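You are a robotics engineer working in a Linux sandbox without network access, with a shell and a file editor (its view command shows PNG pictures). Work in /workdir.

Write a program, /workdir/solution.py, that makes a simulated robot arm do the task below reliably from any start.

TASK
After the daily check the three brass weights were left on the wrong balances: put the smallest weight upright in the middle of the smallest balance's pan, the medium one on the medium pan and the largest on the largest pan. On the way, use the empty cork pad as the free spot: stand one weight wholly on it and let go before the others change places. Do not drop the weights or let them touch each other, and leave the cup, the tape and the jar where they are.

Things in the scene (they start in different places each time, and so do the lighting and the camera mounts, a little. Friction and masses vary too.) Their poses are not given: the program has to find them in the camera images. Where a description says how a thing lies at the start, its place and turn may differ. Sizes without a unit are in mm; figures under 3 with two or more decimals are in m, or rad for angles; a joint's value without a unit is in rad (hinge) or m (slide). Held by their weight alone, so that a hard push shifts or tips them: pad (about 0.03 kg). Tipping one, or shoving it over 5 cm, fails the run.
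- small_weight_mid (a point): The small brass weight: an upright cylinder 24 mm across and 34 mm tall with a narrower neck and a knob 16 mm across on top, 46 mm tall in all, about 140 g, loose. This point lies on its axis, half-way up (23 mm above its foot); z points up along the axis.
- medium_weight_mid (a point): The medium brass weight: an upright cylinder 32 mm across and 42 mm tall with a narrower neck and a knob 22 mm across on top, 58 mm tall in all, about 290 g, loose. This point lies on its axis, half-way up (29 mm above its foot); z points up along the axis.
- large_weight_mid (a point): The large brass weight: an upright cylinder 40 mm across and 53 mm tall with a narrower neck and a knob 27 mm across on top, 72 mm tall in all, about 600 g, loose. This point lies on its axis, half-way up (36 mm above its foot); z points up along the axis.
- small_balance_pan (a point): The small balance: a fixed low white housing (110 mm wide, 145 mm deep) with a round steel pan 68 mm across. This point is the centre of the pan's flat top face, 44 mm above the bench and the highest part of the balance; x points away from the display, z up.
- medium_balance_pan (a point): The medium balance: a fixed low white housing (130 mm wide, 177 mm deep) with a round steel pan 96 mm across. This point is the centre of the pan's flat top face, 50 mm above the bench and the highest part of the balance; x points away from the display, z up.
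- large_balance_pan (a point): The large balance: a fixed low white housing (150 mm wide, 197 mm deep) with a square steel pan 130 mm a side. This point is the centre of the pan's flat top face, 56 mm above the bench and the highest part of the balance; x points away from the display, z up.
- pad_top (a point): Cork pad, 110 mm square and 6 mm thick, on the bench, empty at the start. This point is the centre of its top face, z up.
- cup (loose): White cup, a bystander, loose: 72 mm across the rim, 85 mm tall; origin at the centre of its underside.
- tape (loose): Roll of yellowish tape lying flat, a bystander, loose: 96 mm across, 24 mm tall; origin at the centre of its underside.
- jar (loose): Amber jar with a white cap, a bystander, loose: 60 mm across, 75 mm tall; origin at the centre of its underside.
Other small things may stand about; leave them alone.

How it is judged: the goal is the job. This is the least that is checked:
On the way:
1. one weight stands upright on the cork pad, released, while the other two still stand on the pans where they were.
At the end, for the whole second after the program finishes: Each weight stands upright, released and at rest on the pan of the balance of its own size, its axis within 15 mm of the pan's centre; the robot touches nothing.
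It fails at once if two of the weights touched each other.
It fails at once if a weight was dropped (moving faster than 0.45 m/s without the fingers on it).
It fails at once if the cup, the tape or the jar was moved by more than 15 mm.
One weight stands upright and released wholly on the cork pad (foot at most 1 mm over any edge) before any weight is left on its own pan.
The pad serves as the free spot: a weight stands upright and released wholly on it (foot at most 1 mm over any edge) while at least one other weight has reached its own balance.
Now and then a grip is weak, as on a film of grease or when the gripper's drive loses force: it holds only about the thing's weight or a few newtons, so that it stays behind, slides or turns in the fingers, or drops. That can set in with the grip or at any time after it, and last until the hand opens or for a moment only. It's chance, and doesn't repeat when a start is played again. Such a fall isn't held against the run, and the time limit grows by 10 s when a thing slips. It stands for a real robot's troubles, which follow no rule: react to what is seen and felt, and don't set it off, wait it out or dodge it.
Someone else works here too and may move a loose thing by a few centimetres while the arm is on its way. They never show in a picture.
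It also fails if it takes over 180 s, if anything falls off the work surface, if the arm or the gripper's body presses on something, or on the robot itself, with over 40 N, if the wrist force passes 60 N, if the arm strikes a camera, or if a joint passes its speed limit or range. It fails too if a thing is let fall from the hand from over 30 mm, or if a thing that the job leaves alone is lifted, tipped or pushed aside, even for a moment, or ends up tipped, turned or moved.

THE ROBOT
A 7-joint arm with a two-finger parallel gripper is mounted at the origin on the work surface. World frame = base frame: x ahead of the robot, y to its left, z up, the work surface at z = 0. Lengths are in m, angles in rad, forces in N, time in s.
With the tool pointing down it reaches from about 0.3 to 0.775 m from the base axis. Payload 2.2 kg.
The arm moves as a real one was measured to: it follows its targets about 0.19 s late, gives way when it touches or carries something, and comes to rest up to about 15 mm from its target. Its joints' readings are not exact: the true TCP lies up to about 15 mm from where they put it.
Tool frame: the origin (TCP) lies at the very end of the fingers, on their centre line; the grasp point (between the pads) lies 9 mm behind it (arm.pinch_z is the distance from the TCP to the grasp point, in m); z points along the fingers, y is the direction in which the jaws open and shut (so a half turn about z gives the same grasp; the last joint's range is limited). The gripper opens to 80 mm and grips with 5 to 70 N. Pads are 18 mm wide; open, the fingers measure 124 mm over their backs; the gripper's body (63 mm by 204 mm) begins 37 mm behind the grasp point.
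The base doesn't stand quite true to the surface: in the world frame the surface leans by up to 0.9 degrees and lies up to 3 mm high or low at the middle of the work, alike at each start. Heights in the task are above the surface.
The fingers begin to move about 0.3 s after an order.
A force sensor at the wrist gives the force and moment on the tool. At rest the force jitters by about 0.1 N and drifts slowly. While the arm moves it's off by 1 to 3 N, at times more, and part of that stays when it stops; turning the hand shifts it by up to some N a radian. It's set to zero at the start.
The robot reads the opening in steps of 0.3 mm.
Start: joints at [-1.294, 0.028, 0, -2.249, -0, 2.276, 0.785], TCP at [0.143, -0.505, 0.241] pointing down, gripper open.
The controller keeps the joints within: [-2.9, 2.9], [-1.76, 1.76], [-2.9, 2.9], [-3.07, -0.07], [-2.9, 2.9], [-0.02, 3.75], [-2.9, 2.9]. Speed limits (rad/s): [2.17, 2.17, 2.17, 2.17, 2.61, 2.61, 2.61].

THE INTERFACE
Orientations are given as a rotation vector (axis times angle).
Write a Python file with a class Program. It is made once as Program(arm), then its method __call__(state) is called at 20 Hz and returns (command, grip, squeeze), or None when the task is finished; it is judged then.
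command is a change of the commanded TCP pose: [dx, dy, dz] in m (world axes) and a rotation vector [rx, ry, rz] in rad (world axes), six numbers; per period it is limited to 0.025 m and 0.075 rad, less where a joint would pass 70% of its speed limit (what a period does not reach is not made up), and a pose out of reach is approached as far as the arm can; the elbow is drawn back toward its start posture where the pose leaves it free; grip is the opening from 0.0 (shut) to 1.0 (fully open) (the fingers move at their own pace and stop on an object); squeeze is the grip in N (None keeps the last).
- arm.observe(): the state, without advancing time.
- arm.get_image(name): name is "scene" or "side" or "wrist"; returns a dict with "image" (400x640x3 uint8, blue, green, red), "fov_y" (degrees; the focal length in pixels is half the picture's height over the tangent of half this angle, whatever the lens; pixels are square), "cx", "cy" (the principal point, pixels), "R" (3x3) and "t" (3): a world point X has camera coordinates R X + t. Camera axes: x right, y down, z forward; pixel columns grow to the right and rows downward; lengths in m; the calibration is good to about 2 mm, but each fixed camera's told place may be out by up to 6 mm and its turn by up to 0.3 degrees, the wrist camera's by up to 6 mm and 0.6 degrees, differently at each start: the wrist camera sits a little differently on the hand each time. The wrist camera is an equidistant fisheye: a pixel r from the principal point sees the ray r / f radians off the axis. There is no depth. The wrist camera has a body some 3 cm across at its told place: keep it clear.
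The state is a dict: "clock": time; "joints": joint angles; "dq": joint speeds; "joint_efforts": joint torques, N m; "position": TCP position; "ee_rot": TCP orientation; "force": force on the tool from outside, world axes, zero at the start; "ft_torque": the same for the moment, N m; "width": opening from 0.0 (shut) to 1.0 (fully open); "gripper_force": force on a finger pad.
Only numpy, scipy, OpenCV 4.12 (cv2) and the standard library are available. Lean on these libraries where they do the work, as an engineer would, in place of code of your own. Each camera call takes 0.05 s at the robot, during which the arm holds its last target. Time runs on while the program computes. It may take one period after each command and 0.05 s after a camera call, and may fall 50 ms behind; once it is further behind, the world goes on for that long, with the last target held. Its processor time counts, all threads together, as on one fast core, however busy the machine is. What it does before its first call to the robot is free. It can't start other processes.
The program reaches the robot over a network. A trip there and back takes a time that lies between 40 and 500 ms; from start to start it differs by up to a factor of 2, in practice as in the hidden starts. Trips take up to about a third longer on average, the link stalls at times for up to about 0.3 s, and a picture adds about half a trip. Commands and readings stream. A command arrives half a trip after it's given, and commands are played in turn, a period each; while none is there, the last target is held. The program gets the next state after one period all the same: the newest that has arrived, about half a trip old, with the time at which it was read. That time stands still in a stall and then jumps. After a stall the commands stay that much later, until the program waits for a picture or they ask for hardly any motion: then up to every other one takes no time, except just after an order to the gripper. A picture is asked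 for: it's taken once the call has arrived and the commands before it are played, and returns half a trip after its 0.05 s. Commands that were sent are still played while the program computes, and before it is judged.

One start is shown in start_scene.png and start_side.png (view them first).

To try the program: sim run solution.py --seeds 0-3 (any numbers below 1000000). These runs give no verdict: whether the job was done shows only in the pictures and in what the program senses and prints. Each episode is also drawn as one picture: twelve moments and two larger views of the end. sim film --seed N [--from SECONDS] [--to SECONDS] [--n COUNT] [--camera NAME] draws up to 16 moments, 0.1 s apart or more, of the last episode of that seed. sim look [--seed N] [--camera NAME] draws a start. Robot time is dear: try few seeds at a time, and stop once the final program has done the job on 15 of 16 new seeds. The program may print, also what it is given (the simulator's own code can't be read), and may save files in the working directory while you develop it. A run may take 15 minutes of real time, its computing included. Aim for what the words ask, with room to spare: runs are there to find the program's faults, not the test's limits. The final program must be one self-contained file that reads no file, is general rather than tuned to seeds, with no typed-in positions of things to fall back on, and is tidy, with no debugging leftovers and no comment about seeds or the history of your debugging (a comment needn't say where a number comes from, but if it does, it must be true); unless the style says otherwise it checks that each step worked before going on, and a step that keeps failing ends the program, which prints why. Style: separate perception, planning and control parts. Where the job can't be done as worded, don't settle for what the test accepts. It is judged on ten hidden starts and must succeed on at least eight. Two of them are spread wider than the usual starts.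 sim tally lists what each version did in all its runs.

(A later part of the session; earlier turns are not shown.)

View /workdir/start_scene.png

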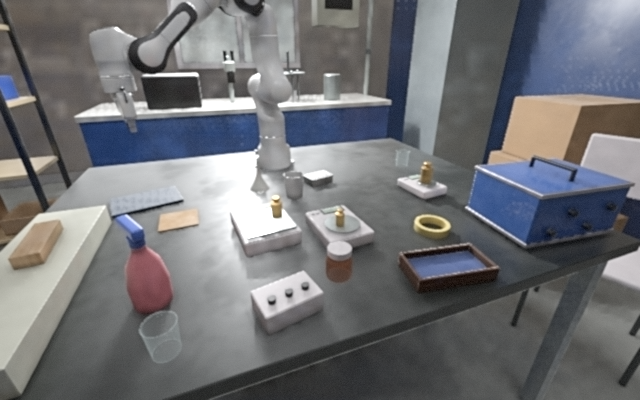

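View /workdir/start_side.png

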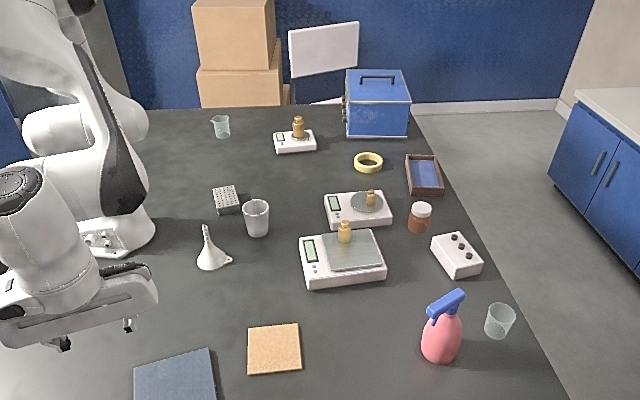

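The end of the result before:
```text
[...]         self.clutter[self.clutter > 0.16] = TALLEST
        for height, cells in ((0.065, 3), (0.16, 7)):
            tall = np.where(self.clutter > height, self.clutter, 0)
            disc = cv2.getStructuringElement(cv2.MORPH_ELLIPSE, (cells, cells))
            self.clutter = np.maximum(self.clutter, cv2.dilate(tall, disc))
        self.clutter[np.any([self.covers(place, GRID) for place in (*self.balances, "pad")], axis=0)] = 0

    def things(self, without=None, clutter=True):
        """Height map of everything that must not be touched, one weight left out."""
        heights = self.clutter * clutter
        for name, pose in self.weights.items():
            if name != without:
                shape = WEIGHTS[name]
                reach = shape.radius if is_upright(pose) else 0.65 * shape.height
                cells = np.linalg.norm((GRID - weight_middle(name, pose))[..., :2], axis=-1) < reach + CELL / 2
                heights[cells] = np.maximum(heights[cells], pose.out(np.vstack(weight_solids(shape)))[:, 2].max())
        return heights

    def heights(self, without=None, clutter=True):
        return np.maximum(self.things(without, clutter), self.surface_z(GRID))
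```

```bash
cd /workdir; wc -l dev/src/*.py solution.py; grep -E "^(def|class) " solution.py | sort | uniq -d; cat dev/src/1_head.py; cat dev/src/2_perc.py | head -420
```

```bash
cd /workdir; sed -n 420,800p dev/src/2_perc.py
```

```bash
cd /workdir; cat dev/src/3_plan.py dev/src/4_ctrl.py
```

```bash
cd /workdir; cat dev/src/5_job.py; cat dev/t4.py; cat dev/show.py
```

```text
   114 dev/src/1_head.py
   626 dev/src/2_perc.py
   227 dev/src/3_plan.py
   195 dev/src/4_ctrl.py
   447 dev/src/5_job.py
    53 dev/src/9_debug.py
    29 dev/src/drop.py
    14 dev/src/weak.py
  1609 solution.py
  3314 total
"""Put three brass weights on the balances of their own size, using the cork pad as the free spot.

Parts: descriptions of the things and the hand, perception, planning, control, and the job itself.
Lengths are in m, angles in rad, forces in N. All poses are in the frame of the arm's readings; each
is measured again with the wrist camera from close by, so that the readings' errors cancel.
"""
from collections import Counter, deque, namedtuple
from dataclasses import dataclass

import cv2
import numpy as np
from scipy import ndimage, sparse
from scipy.optimize import least_squares, linear_sum_assignment, minimize
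from scipy.sparse.csgraph import dijkstra
from scipy.spatial.transform import Rotation

cv2.setNumThreads(1)

# ======================================================================================================
# The things and the hand
# ======================================================================================================

# grip_height: where the fingertips go above the foot, so that the pads lie on the cylinder and the
# gripper's body clears the knob.
WeightShape = namedtuple("WeightShape", "radius shoulder knob_radius height mass grip_height")
WEIGHTS = {
    "small": WeightShape(0.012, 0.034, 0.008, 0.046, 0.14, 0.013),
    "medium": WeightShape(0.016, 0.042, 0.011, 0.058, 0.29, 0.021),
    "large": WeightShape(0.020, 0.053, 0.0135, 0.072, 0.60, 0.033),
}

# A balance's origin is on the bench under its pan's centre. back: from there to the housing's rear edge.
BalanceShape = namedtuple("BalanceShape", "width depth back housing_top pan_top pan_half square")
BALANCES = {
    "small": BalanceShape(0.110, 0.145, 0.0506, 0.0325, 0.044, 0.034, False),
    "medium": BalanceShape(0.130, 0.177, 0.0626, 0.0380, 0.050, 0.048, False),
    "large": BalanceShape(0.150, 0.197, 0.0756, 0.0444, 0.056, 0.065, True),
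}
PAD_HALF, PAD_TOP = 0.055, 0.006

FULL_OPENING = 0.080
PINCH_BEHIND_TCP, BODY_BEHIND_TCP = 0.009, 0.046
# Edges of one fully open fingertip that the wrist camera sees, in the tool frame (mm).
FINGERTIP_EDGES = np.array([
    [(9, 40.5, -4.3), (9, 49.0, -4.2)],
    [(9, 49.7, -4.2), (9, 49.2, -18.5)],
    [(9, 49.2, -18.5), (9, 40.5, -18.7)],
    [(-9, 48.7, -18.3), (-9, 39.5, -17.6)],
    [(9, 49.2, -18.5), (-9, 48.7, -18.3)],
    [(9, 54.8, -4.0), (9, 54.8, -18.0)],
]) * 1e-3

UP = np.array([0.0, 0.0, 1.0])


class StepFailed(Exception):
    """A step did not work; the message says why."""


@dataclass
class Pose:
    """Position p and rotation matrix R of a frame."""
    p: np.ndarray
    R: np.ndarray

    @staticmethod
    def level(p, yaw=0.0):
        return Pose(np.array(p, float), Rotation.from_euler("z", yaw).as_matrix())

    @property
    def yaw(self):
        return np.arctan2(self.R[1, 0], self.R[0, 0])

    def out(self, points):
        """From this frame to its parent."""
        return np.asarray(points) @ self.R.T + self.p

    def into(self, points):
        """From the parent to this frame."""
        return (np.asarray(points) - self.p) @ self.R

    def inverse(self):
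        return Pose(-self.R.T @ self.p, self.R.T)

    def __matmul__(self, other):
        return Pose(self.out(other.p), self.R @ other.R)

    def nudged(self, step):
        """Shifted by step[:3] and turned about its origin by step[3:], both in the parent's axes."""
        return Pose(self.p + step[:3], cv2.Rodrigues(np.asarray(step[3:], float))[0] @ self.R)


def tool_pose(target):
    """The pose for (x, y, z, yaw, pitch): fingers down, swung by pitch toward the camera's side."""
    return Pose(np.array(target[:3]), Rotation.from_euler("xyz", (np.pi, -target[4], target[3])).as_matrix())


def unit(v):
    return v / (np.linalg.norm(v, axis=-1, keepdims=True) + 1e-12)


def flat_distance(a, b):
    return float(np.hypot(a[0] - b[0], a[1] - b[1]))


def circle(radius, z, count=32):
    angle = np.linspace(0, 2 * np.pi, count, endpoint=False)
    return np.c_[radius * np.cos(angle), radius * np.sin(angle), np.full(count, z)]


def box_corners(xs, ys, zs):
    return np.array([(x, y, z) for x in xs for y in ys for z in zs])


# ======================================================================================================
# Perception
# ======================================================================================================

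class View:
    """One picture with its camera. A wrist view also knows the tool's pose and where the hand hides things."""

    def __init__(self, shot, camera=None, tool=None, opening=FULL_OPENING):
        self.camera = camera or told_camera(shot)
        self.tool = tool
        self.fisheye = tool is not None
        self.size = shot["image"].shape[:2]
        self.focal = self.size[0] / 2 / np.tan(np.radians(shot["fov_y"]) / 2)
        self.centre = np.array([shot["cx"], shot["cy"]])
        self._split_colours(shot["image"])
        self.hidden = self._hand_mask(opening) if self.fisheye else np.zeros(self.size, bool)

    def _split_colours(self, image):
        """Colour channels, each scaled to fall by about one unit or more across the edge it is meant for."""
        sample = image[::8, ::8].reshape(-1, 3).astype(np.float32) + 1
        neutral = sample[np.ptp(sample, axis=1) < 0.2 * sample.max(axis=1)]
        cast = np.median(neutral / neutral.mean(axis=1, keepdims=True), axis=0) if len(neutral) else np.ones(3)
        b, g, r = cv2.split(cv2.GaussianBlur(image.astype(np.float32), (0, 0), 0.8) / cast.astype(np.float32))
        self.grey = (b + g + r) / 3
        level = self.grey + 15
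        self.gold, self.green = ((r + g) / 2 - b) / level, (g - np.maximum(r, b)) / level
        self.tint = np.dstack([b - r, g - (r + b) / 2]) / level[..., None]
        self.glare = np.minimum(r, g) > 228
        self.chroma = (np.maximum(np.maximum(b, g), r) - np.minimum(np.minimum(b, g), r)) / level
        warmth = np.minimum(self.gold, 0.3) - 3 * np.maximum(self.green, 0)
        self.channels = {"housing": self.grey / 30, "display": self.green / 0.03 + self.grey / 120,
                         "cork": (r - b) / 20, "brass": warmth / 0.08}
        self.warm = warmth > 0.15
        self.brass = self.warm.copy()

    def learn_pan_tint(self, pan, housing):
        """Steel differs from white plastic by a faint tint, which unlike brightness is not changed by shadows.

        pan, housing: points on each.
        """
        tints = []
        for points in (pan, housing):
            pixels = self.project(points)
            pixels = pixels[~self.lookup(self.hidden | self.warm, pixels, True)]
            tints.append(np.median(sample_image(self.tint, pixels[None])[0], axis=0) if len(pixels) else np.zeros(2))
        contrast = tints[0] - tints[1]
        scale = 3 * contrast / max(np.linalg.norm(contrast), 0.025) ** 2
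        self.channels["pan"] = self.tint[..., 0] * scale[0] + self.tint[..., 1] * scale[1] - self.grey / 90

    def discount_cork(self, pad):
        """Brass and cork are both warm: over the pad, only what is more golden than the cork is brass."""
        region = np.zeros(self.size, np.uint8)
        self.paint(region, pad.out(box_corners((-PAD_HALF, PAD_HALF), (-PAD_HALF, PAD_HALF), (0, PAD_TOP))))
        seen = (region > 0) & self.warm & ~self.hidden
        if np.count_nonzero(seen) < 100:
            return
        rim = seen & (cv2.distanceTransform(region, cv2.DIST_L2, 3) < 0.12 * np.sqrt(np.count_nonzero(region)))
        cork = np.percentile(self.gold[rim if rim.any() else seen], 70)
        region = grown(region, 8)
        excess = self.gold[region] - cork
        self.channels["brass"][region] = np.clip(excess, 0, 0.2) / 0.05
        self.brass[region] = excess > 0.05

    def _hand_mask(self, opening):
        mask = np.zeros(self.size, np.uint8)
        for side in (-1, 1):
            inner = opening / 2
            tip = box_corners((-0.01, 0.01), side * (inner + np.array([-0.001, 0.016])), (0, -0.02))
            root = box_corners((-0.012, 0.012), side * (inner + np.array([0.007, 0.028])), (-0.044,))
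            self.paint(mask, self.tool.out(tip))
            self.paint(mask, self.tool.out(np.vstack([tip[1::2], root])))
        body = self.project(self.tool.out(np.linspace((0.018, -0.12, -0.046), (0.018, 0.12, -0.046), 15)))
        below = body[::-1] * [1, 0] + [0, 2 * self.size[0]]
        cv2.fillPoly(mask, [np.int32(np.vstack([body, below]))], 1)
        return mask > 0

    def project(self, points):
        local = self.camera.into(points)
        if self.fisheye:
            off_axis = np.hypot(local[..., 0], local[..., 1]) + 1e-12
            scale = np.arctan2(off_axis, local[..., 2]) / off_axis
        else:
            scale = 1 / np.maximum(local[..., 2], 1e-3)
        return self.centre + self.focal * local[..., :2] * scale[..., None]

    def on_plane(self, pixels, z):
        """Where the rays of these wrist-camera pixels meet the level plane at height z."""
        offset = (np.asarray(pixels, float) - self.centre) / self.focal
        angle = np.linalg.norm(offset, axis=-1, keepdims=True)
        rays = np.concatenate([unit(offset) * np.sin(angle), np.cos(angle)], axis=-1) @ self.camera.R.T
        return self.camera.p + rays * (z - self.camera.p[2]) / np.minimum(rays[..., 2:], -0.05)

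    def lookup(self, mask, pixels, outside=False):
        col, row = np.rint(pixels[..., 0]).astype(int), np.rint(pixels[..., 1]).astype(int)
        inside = (col >= 2) & (col < self.size[1] - 2) & (row >= 2) & (row < self.size[0] - 2)
        return np.where(inside, mask[row * inside, col * inside], outside)

    def paint(self, mask, points):
        """Fill the outline of a convex solid into the mask."""
        pixels = np.int32(np.rint(np.clip(self.project(points), -4000, 4000) * 8))
        cv2.fillConvexPoly(mask, cv2.convexHull(pixels), 1, shift=3)

    def blobs(self, mask, min_area):
        """Outlines (arrays of pixels) of the mask's patches."""
        mask = cv2.morphologyEx(np.uint8(mask & ~self.hidden), cv2.MORPH_OPEN, np.ones((3, 3), np.uint8))
        outlines, _ = cv2.findContours(mask, cv2.RETR_EXTERNAL, cv2.CHAIN_APPROX_NONE)
        return [outline[:, 0] for outline in outlines if cv2.contourArea(outline) >= min_area]


def told_camera(shot):
    return Pose(np.array(shot["t"]), np.array(shot["R"])).inverse()


def sample_image(image, pixels):
    return cv2.remap(image, np.float32(pixels), None, cv2.INTER_LINEAR, borderMode=cv2.BORDER_REPLICATE)


class WristCamera:
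    """Makes wrist views, with the camera's place on the hand corrected from the fingertips it sees."""

    def __init__(self, shot, tool):
        self.told_mount = tool.inverse() @ told_camera(shot)
        self.mount = self.told_mount

    def view(self, shot, opening=FULL_OPENING):
        tool = told_camera(shot) @ self.told_mount.inverse()
        return View(shot, tool @ self.mount, tool, opening)

    def calibrate(self, shots):
        """Lay the fingertips' edges on the edges that stay put in these pictures. Returns the match, 0 to 1."""
        tensor = 0
        for shot in shots:
            grey = cv2.GaussianBlur(np.log(shot["image"].mean(axis=2, dtype=np.float32) + 20), (0, 0), 1.0)
            gy, gx = np.gradient(grey)
            tensor = tensor + np.dstack([gx * gx, 2 * gx * gy, gy * gy]) / (gx * gx + gy * gy + 0.03 ** 2)[..., None]
        tensor = cv2.GaussianBlur(tensor / len(shots), (0, 0), 0.8)
        edges = np.vstack([FINGERTIP_EDGES, FINGERTIP_EDGES * [1, -1, 1]])
        along = np.linspace(0.15, 0.85, 6)[:, None, None]
        points = (edges[:, 0] * (1 - along) + edges[:, 1] * along).reshape(-1, 3)
        tangents = np.tile(unit(edges[:, 1] - edges[:, 0]), (len(along), 1))
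        view = View(shots[0], self.told_mount, Pose.level((0, 0, 0)))
        tx, ty = unit(view.project(points + 1e-3 * tangents) - view.project(points)).T
        across = np.c_[ty * ty, -tx * ty, tx * tx]

        def match(shifts):
            return (sample_image(tensor, view.project(points - shifts[:, None])) * across).sum(axis=2).mean(axis=1)

        # The grid is fine across the line of sight to the fingertips and coarse along it.
        sight = unit(points.mean(axis=0) * [1, 0, 1] - self.told_mount.p * [1, 0, 1])
        axes = np.array([[0, 1, 0], np.cross([0, 1, 0], sight), sight])
        fine, coarse = np.linspace(-0.009, 0.009, 31), np.linspace(-0.009, 0.009, 13)
        grid = box_corners(fine, fine, coarse) @ axes
        start = np.r_[grid[match(grid).argmax()], 0] * 1e3

        def mount(x):
            return self.told_mount.nudged(np.array([x[0], x[1], x[2], 0, 0, 5 * x[3]]) * 1e-3)

        def mismatch(x):
            view.camera = mount(x)
            return -(sample_image(tensor, view.project(points)[None])[0] * across).sum(axis=1).mean()

        best = minimize(mismatch, start, method="Nelder-Mead", options={
            "initial_simplex": np.vstack([start, start + 0.5 * np.eye(4)]), "xatol": 0.05, "fatol": 1e-3})
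        self.mount = mount(best.x)
        return -best.fun


# ---- Outlines: lists of (points in the thing's frame, outward normals in the picture, colour channel) ----

def outline_part(view, pose, points, outward, channel):
    """A part of an outline that lies in a level face of the thing."""
    pixels = view.project(pose.out(points))
    tangent = view.project(pose.out(points + 1e-3 * np.cross(UP, outward))) - pixels
    normals = unit(tangent[:, ::-1] * [1, -1])
    side = np.sign(((view.project(pose.out(points + 1e-3 * outward)) - pixels) * normals).sum(axis=1))
    return points, normals * side[:, None], channel


def rectangle(x0, x1, y0, y1, z, count):
    """Points along a level rectangle's sides, with their outward directions."""
    corners = np.array([(x0, y0, z), (x1, y0, z), (x1, y1, z), (x0, y1, z)])
    along = np.linspace(0.1, 0.9, count)[:, None]
    points = np.vstack([corners[i - 1] * (1 - along) + corners[i] * along for i in range(4)])
    return points, np.repeat([(-1.0, 0, 0), (0, -1, 0), (1, 0, 0), (0, 1, 0)], count, axis=0)


def display_centre(shape):
    return np.array([shape.back - shape.depth + 0.0195, 0.12 * shape.width, shape.housing_top + 0.001])


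def balance_outline(shape):
    housing, outward = rectangle(shape.back - shape.depth, shape.back, -shape.width / 2, shape.width / 2,
                                 shape.housing_top, 16)
    x, y, z = display_centre(shape)
    display = rectangle(x - 0.010, x + 0.010, y - 0.225 * shape.width, y + 0.225 * shape.width, z, 7)
    half = shape.pan_half
    pan = (rectangle(-half, half, -half, half, shape.pan_top, 12) if shape.square
           else (circle(half, shape.pan_top, 48), circle(1, 0, 48)))

    def outline(view, pose):
        # Where a side of the housing faces the camera, its top edge is white on white.
        sharp = ((pose.into(view.camera.p) - housing) * outward).sum(axis=1) < 0
        return [outline_part(view, pose, housing[sharp], outward[sharp], "housing"),
                outline_part(view, pose, *display, "display"), outline_part(view, pose, *pan, "pan")]
    return outline


def pad_outline(view, pose):
    points, outward = rectangle(-PAD_HALF, PAD_HALF, -PAD_HALF, PAD_HALF, PAD_TOP, 14)
    points[((pose.into(view.camera.p) - points) * outward).sum(axis=1) > 0, 2] = 0
    return [outline_part(view, pose, points, outward, "cork")]


def weight_solids(shape):
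    """The cylinder, the neck and the knob, each as the points of a convex solid."""
    knob_foot = (shape.shoulder + shape.height) / 2
    body = [circle(shape.radius, z) for z in (0, shape.shoulder - 0.001)]
    neck = [circle(0.7 * shape.knob_radius, z) for z in (shape.shoulder, knob_foot)]
    knob = [circle(shape.knob_radius, knob_foot), circle(shape.knob_radius, shape.height - 0.002),
            circle(shape.knob_radius - 0.002, shape.height)]
    return [np.vstack(rings) for rings in (body, neck, knob)]


def weight_outline(shape):
    body, _, knob = weight_solids(shape)
    points = np.vstack([body, knob])

    def outline(view, pose):
        pixels = view.project(pose.out(points))
        hull = cv2.convexHull(np.float32(pixels), returnPoints=False)[:, 0]
        edge_points, normals = [], []
        for i, j in zip(hull, np.roll(hull, 1)):
            if (i < len(body)) != (j < len(body)):
                continue
            chord = pixels[j] - pixels[i]
            normal = unit(np.array([chord[1], -chord[0]]))
            normal *= np.sign(normal @ (pixels[i] - pixels.mean(axis=0)))
            count = int(np.linalg.norm(points[j] - points[i]) / 0.003) + 1
            for along in (np.arange(count) + 0.5) / count:
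                edge_points.append(points[i] * (1 - along) + points[j] * along)
                normals.append(normal)
        return [(np.array(edge_points), np.array(normals), "brass")]
    return outline


def weight_mask(view, shape, pose):
    mask = np.zeros(view.size, np.uint8)
    for solid in weight_solids(shape):
        view.paint(mask, pose.out(solid))
    return mask > 0


def fit_outline(view, outline, guess, spread, reaches, hidden):
    """Move a thing until its outline lies on the picture's edges.

    spread: how far the guess may be out in each of the six freedoms. reaches: how far to look for an edge
    in each round, in pixels. Returns the pose and the share of the visible outline that lies on an edge.
    """
    spread, step, support = np.array(spread), np.zeros(6), 0.0
    for reach in reaches:
        pose = guess.nudged(step * spread)
        offsets = np.arange(-reach, reach + 0.1, 0.5)
        matches, visible_count = [], 0
        for points, normals, channel in outline(view, pose):
            if not len(points):
                continue
            pixels = view.project(pose.out(points))
            profile = sample_image(view.channels[channel], pixels[:, None] + offsets[:, None] * normals[:, None])
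            fall = -np.gradient(profile, 0.5, axis=1)
            best = (fall * np.exp(-0.5 * (offsets / reach) ** 2)).argmax(axis=1)
            edges = pixels + offsets[best, None] * normals
            visible = ~view.lookup(hidden, pixels, True)
            found = visible & ~view.lookup(hidden, edges, True) & (fall[np.arange(len(best)), best] > 0.2)
            matches.append((points[found], normals[found], edges[found]))
            visible_count += visible.sum()
        if sum(len(match[0]) for match in matches) < 12:
            return guess, 0.0
        points, normals, edges = map(np.vstack, zip(*matches))

        def gaps(x):
            return ((view.project(guess.nudged(x * spread).out(points)) - edges) * normals).sum(axis=1)

        def residuals(x):
            gap = gaps(x)
            return np.r_[0.5 * gap / (1 + (4 * gap / reach) ** 2) ** 0.35, x]

        step = least_squares(residuals, step, method="lm", max_nfev=40, ftol=1e-3).x
        support = (np.abs(gaps(step)) < 1.8).sum() / visible_count
    return guess.nudged(step * spread), support


def grown(mask, pixels):
    return cv2.dilate(np.uint8(mask), np.ones((2 * pixels + 1,) * 2, np.uint8)) > 0


# ---- Balances and pad ----

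def fit_balance(view, name, guess):
    shape = BALANCES[name]
    strip = box_corners(-shape.pan_half - np.array([0.008, 0.014]), np.linspace(-0.4, 0.4, 12) * shape.width,
                        (shape.housing_top,))
    view.learn_pan_tint(guess.out(np.vstack([circle(k * shape.pan_half, shape.pan_top) for k in (0.6, 0.8)])),
                        guess.out(strip))
    return fit_outline(view, balance_outline(shape), guess, (0.01, 0.01, 0.005, 0.012, 0.012, 0.06),
                       (16, 10, 6, 4, 3), view.hidden | grown(view.warm, 4))


def refind_balance(view, name, known):
    """The balance's pose in this view, though the known one may be a few cm out; None if it is not recognised."""
    best = None, 0.58
    for shift in np.vstack([np.zeros(3), circle(0.015, 0, 6), circle(0.032, 0, 12)]):
        pose, support = fit_balance(view, name, Pose.level(known.p + shift, known.yaw))
        if support > best[1]:
            best = pose, support
        if support > 0.68:
            break
    return best[0]


def plane_rectangle(view, outline, z):
    """Centre, long side, short side and the long side's direction of a patch lying at height z."""
    centre, sides, degrees = cv2.minAreaRect(np.float32(view.on_plane(outline, z)[:, :2] * 1e3))
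    direction = np.radians(degrees + (90 if sides[1] > sides[0] else 0))
    return np.array(centre) * 1e-3, max(sides) * 1e-3, min(sides) * 1e-3, direction


def find_displays(views):
    """Green rectangles of a display's size: for each, its sightings (view, centre, direction), nearest first."""
    sightings = []
    for view in views:
        # Glare can wash a display out, so its green is measured against its surroundings at several levels.
        green = cv2.GaussianBlur(view.green, (0, 0), 1.0)
        green -= np.maximum(cv2.morphologyEx(green, cv2.MORPH_OPEN, np.ones((41, 41), np.uint8)), -0.01)
        for level in (0.045, 0.028, 0.016):
            for blob in view.blobs(green > level, 60):
                centre, long, short, direction = plane_rectangle(view, blob, BALANCES["medium"].housing_top)
                if 0.035 < long < 0.085 and 0.012 < short < 0.032 and np.hypot(*centre) < 0.85:
                    sightings.append((view, centre, direction))
    displays = []
    for sighting in sorted(sightings, key=lambda s: flat_distance(s[0].tool.p, s[1])):
        same = next((d for d in displays if flat_distance(d[0][1], sighting[1]) < 0.07), None)
        if same is None:
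            displays.append([sighting])
        elif all(view is not sighting[0] for view, _, _ in same):
            same.append(sighting)
    return displays


def balance_guesses(view, shape, centre, direction):
    """The poses of a balance with this display for which its housing would be white."""
    for yaw in (direction + np.pi / 2, direction - np.pi / 2):
        guess = Pose.level((*centre, 0), yaw)
        guess.p = guess.out(-display_centre(shape) * [1, 1, 0])
        top = box_corners(display_centre(shape)[0] + np.array([0.025, 0.04]), np.linspace(-0.04, 0.04, 5),
                          (shape.housing_top,))
        if np.median(view.lookup(view.grey, view.project(guess.out(top)), 0)) > 1.2 * np.median(view.grey[::8, ::8]):
            yield guess


def find_balances(views):
    """Each display proposes a balance; the outline that fits around it tells which one."""
    displays = find_displays(views)
    if len(displays) < len(BALANCES):
        raise StepFailed(f"only {len(displays)} balance displays are in sight")
    scores, poses = np.zeros((len(BALANCES), len(displays))), {}
    for column, sightings in enumerate(displays):
        for view, centre, direction in sightings[:2]:
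            for row, (name, shape) in enumerate(BALANCES.items()):
                for guess in balance_guesses(view, shape, centre, direction):
                    pose, support = fit_balance(view, name, guess)
                    score = support - 10 * max(0, abs(pose.p[2]) - 0.012) - 0.2 * flat_distance(view.tool.p, pose.p)
                    if score > scores[row, column]:
                        scores[row, column], poses[name, column] = score, pose
    balances = {}
    for name, row, column in zip(BALANCES, *linear_sum_assignment(scores, maximize=True)):
        if scores[row, column] > 0.5:
            pose = poses[name, column]
            balances[name] = refind_balance(min(views, key=lambda v: flat_distance(v.tool.p, pose.p)), name, pose)
        if balances.get(name) is None or sum(flat_distance(p.p, balances[name].p) < 0.1 for p in balances.values()) > 1:
            raise StepFailed(f"the {name} balance was not recognised")
    return balances


def find_pad(view, known=None, covered=False):
    """The pad's pose and the support for it. covered: a mask of what a weight hides."""
    bench_z = 0.0 if known is None else known.p[2]
    guesses, best = [] if known is None else [known], (None, 0.0)
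    for blob in view.blobs(view.warm & np.logical_not(covered), 300):
        centre, long, short, direction = plane_rectangle(view, blob, bench_z + PAD_TOP)
        pad_sized = 1.6 * PAD_HALF < short <= long < 2.4 * PAD_HALF
        if pad_sized and (known is None or flat_distance(centre, known.p) < 0.12):
            guesses.append(Pose.level((*centre, bench_z), direction))
    for guess in guesses:
        pose, support = fit_outline(view, pad_outline, guess, (0.01, 0.01, 0.005, 0.012, 0.012, 0.1),
                                    (16, 10, 6, 4, 3), view.hidden | covered)
        middle = view.project(pose.out(circle(0.6 * PAD_HALF, PAD_TOP)))
        if support > best[1] and abs(pose.p[2] - bench_z) < 0.02 and view.lookup(view.warm, middle).mean() > 0.7:
            best = pose, support
    return best


def survey_pad(views):
    """The pad, from the view that shows it best."""
    found = [(support - 0.5 * flat_distance(view.tool.p, pose.p), pose)
             for view in views for pose, support in [find_pad(view)] if support > 0.6]
    if not found:
        raise StepFailed("the cork pad is not in sight")
    return max(found, key=lambda item: item[0])[1]


# ---- Weights ----

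def is_upright(pose):
    return pose.R[2, 2] > 0.9


def weight_middle(name, pose):
    return pose.out(0.43 * WEIGHTS[name].height * UP)
```

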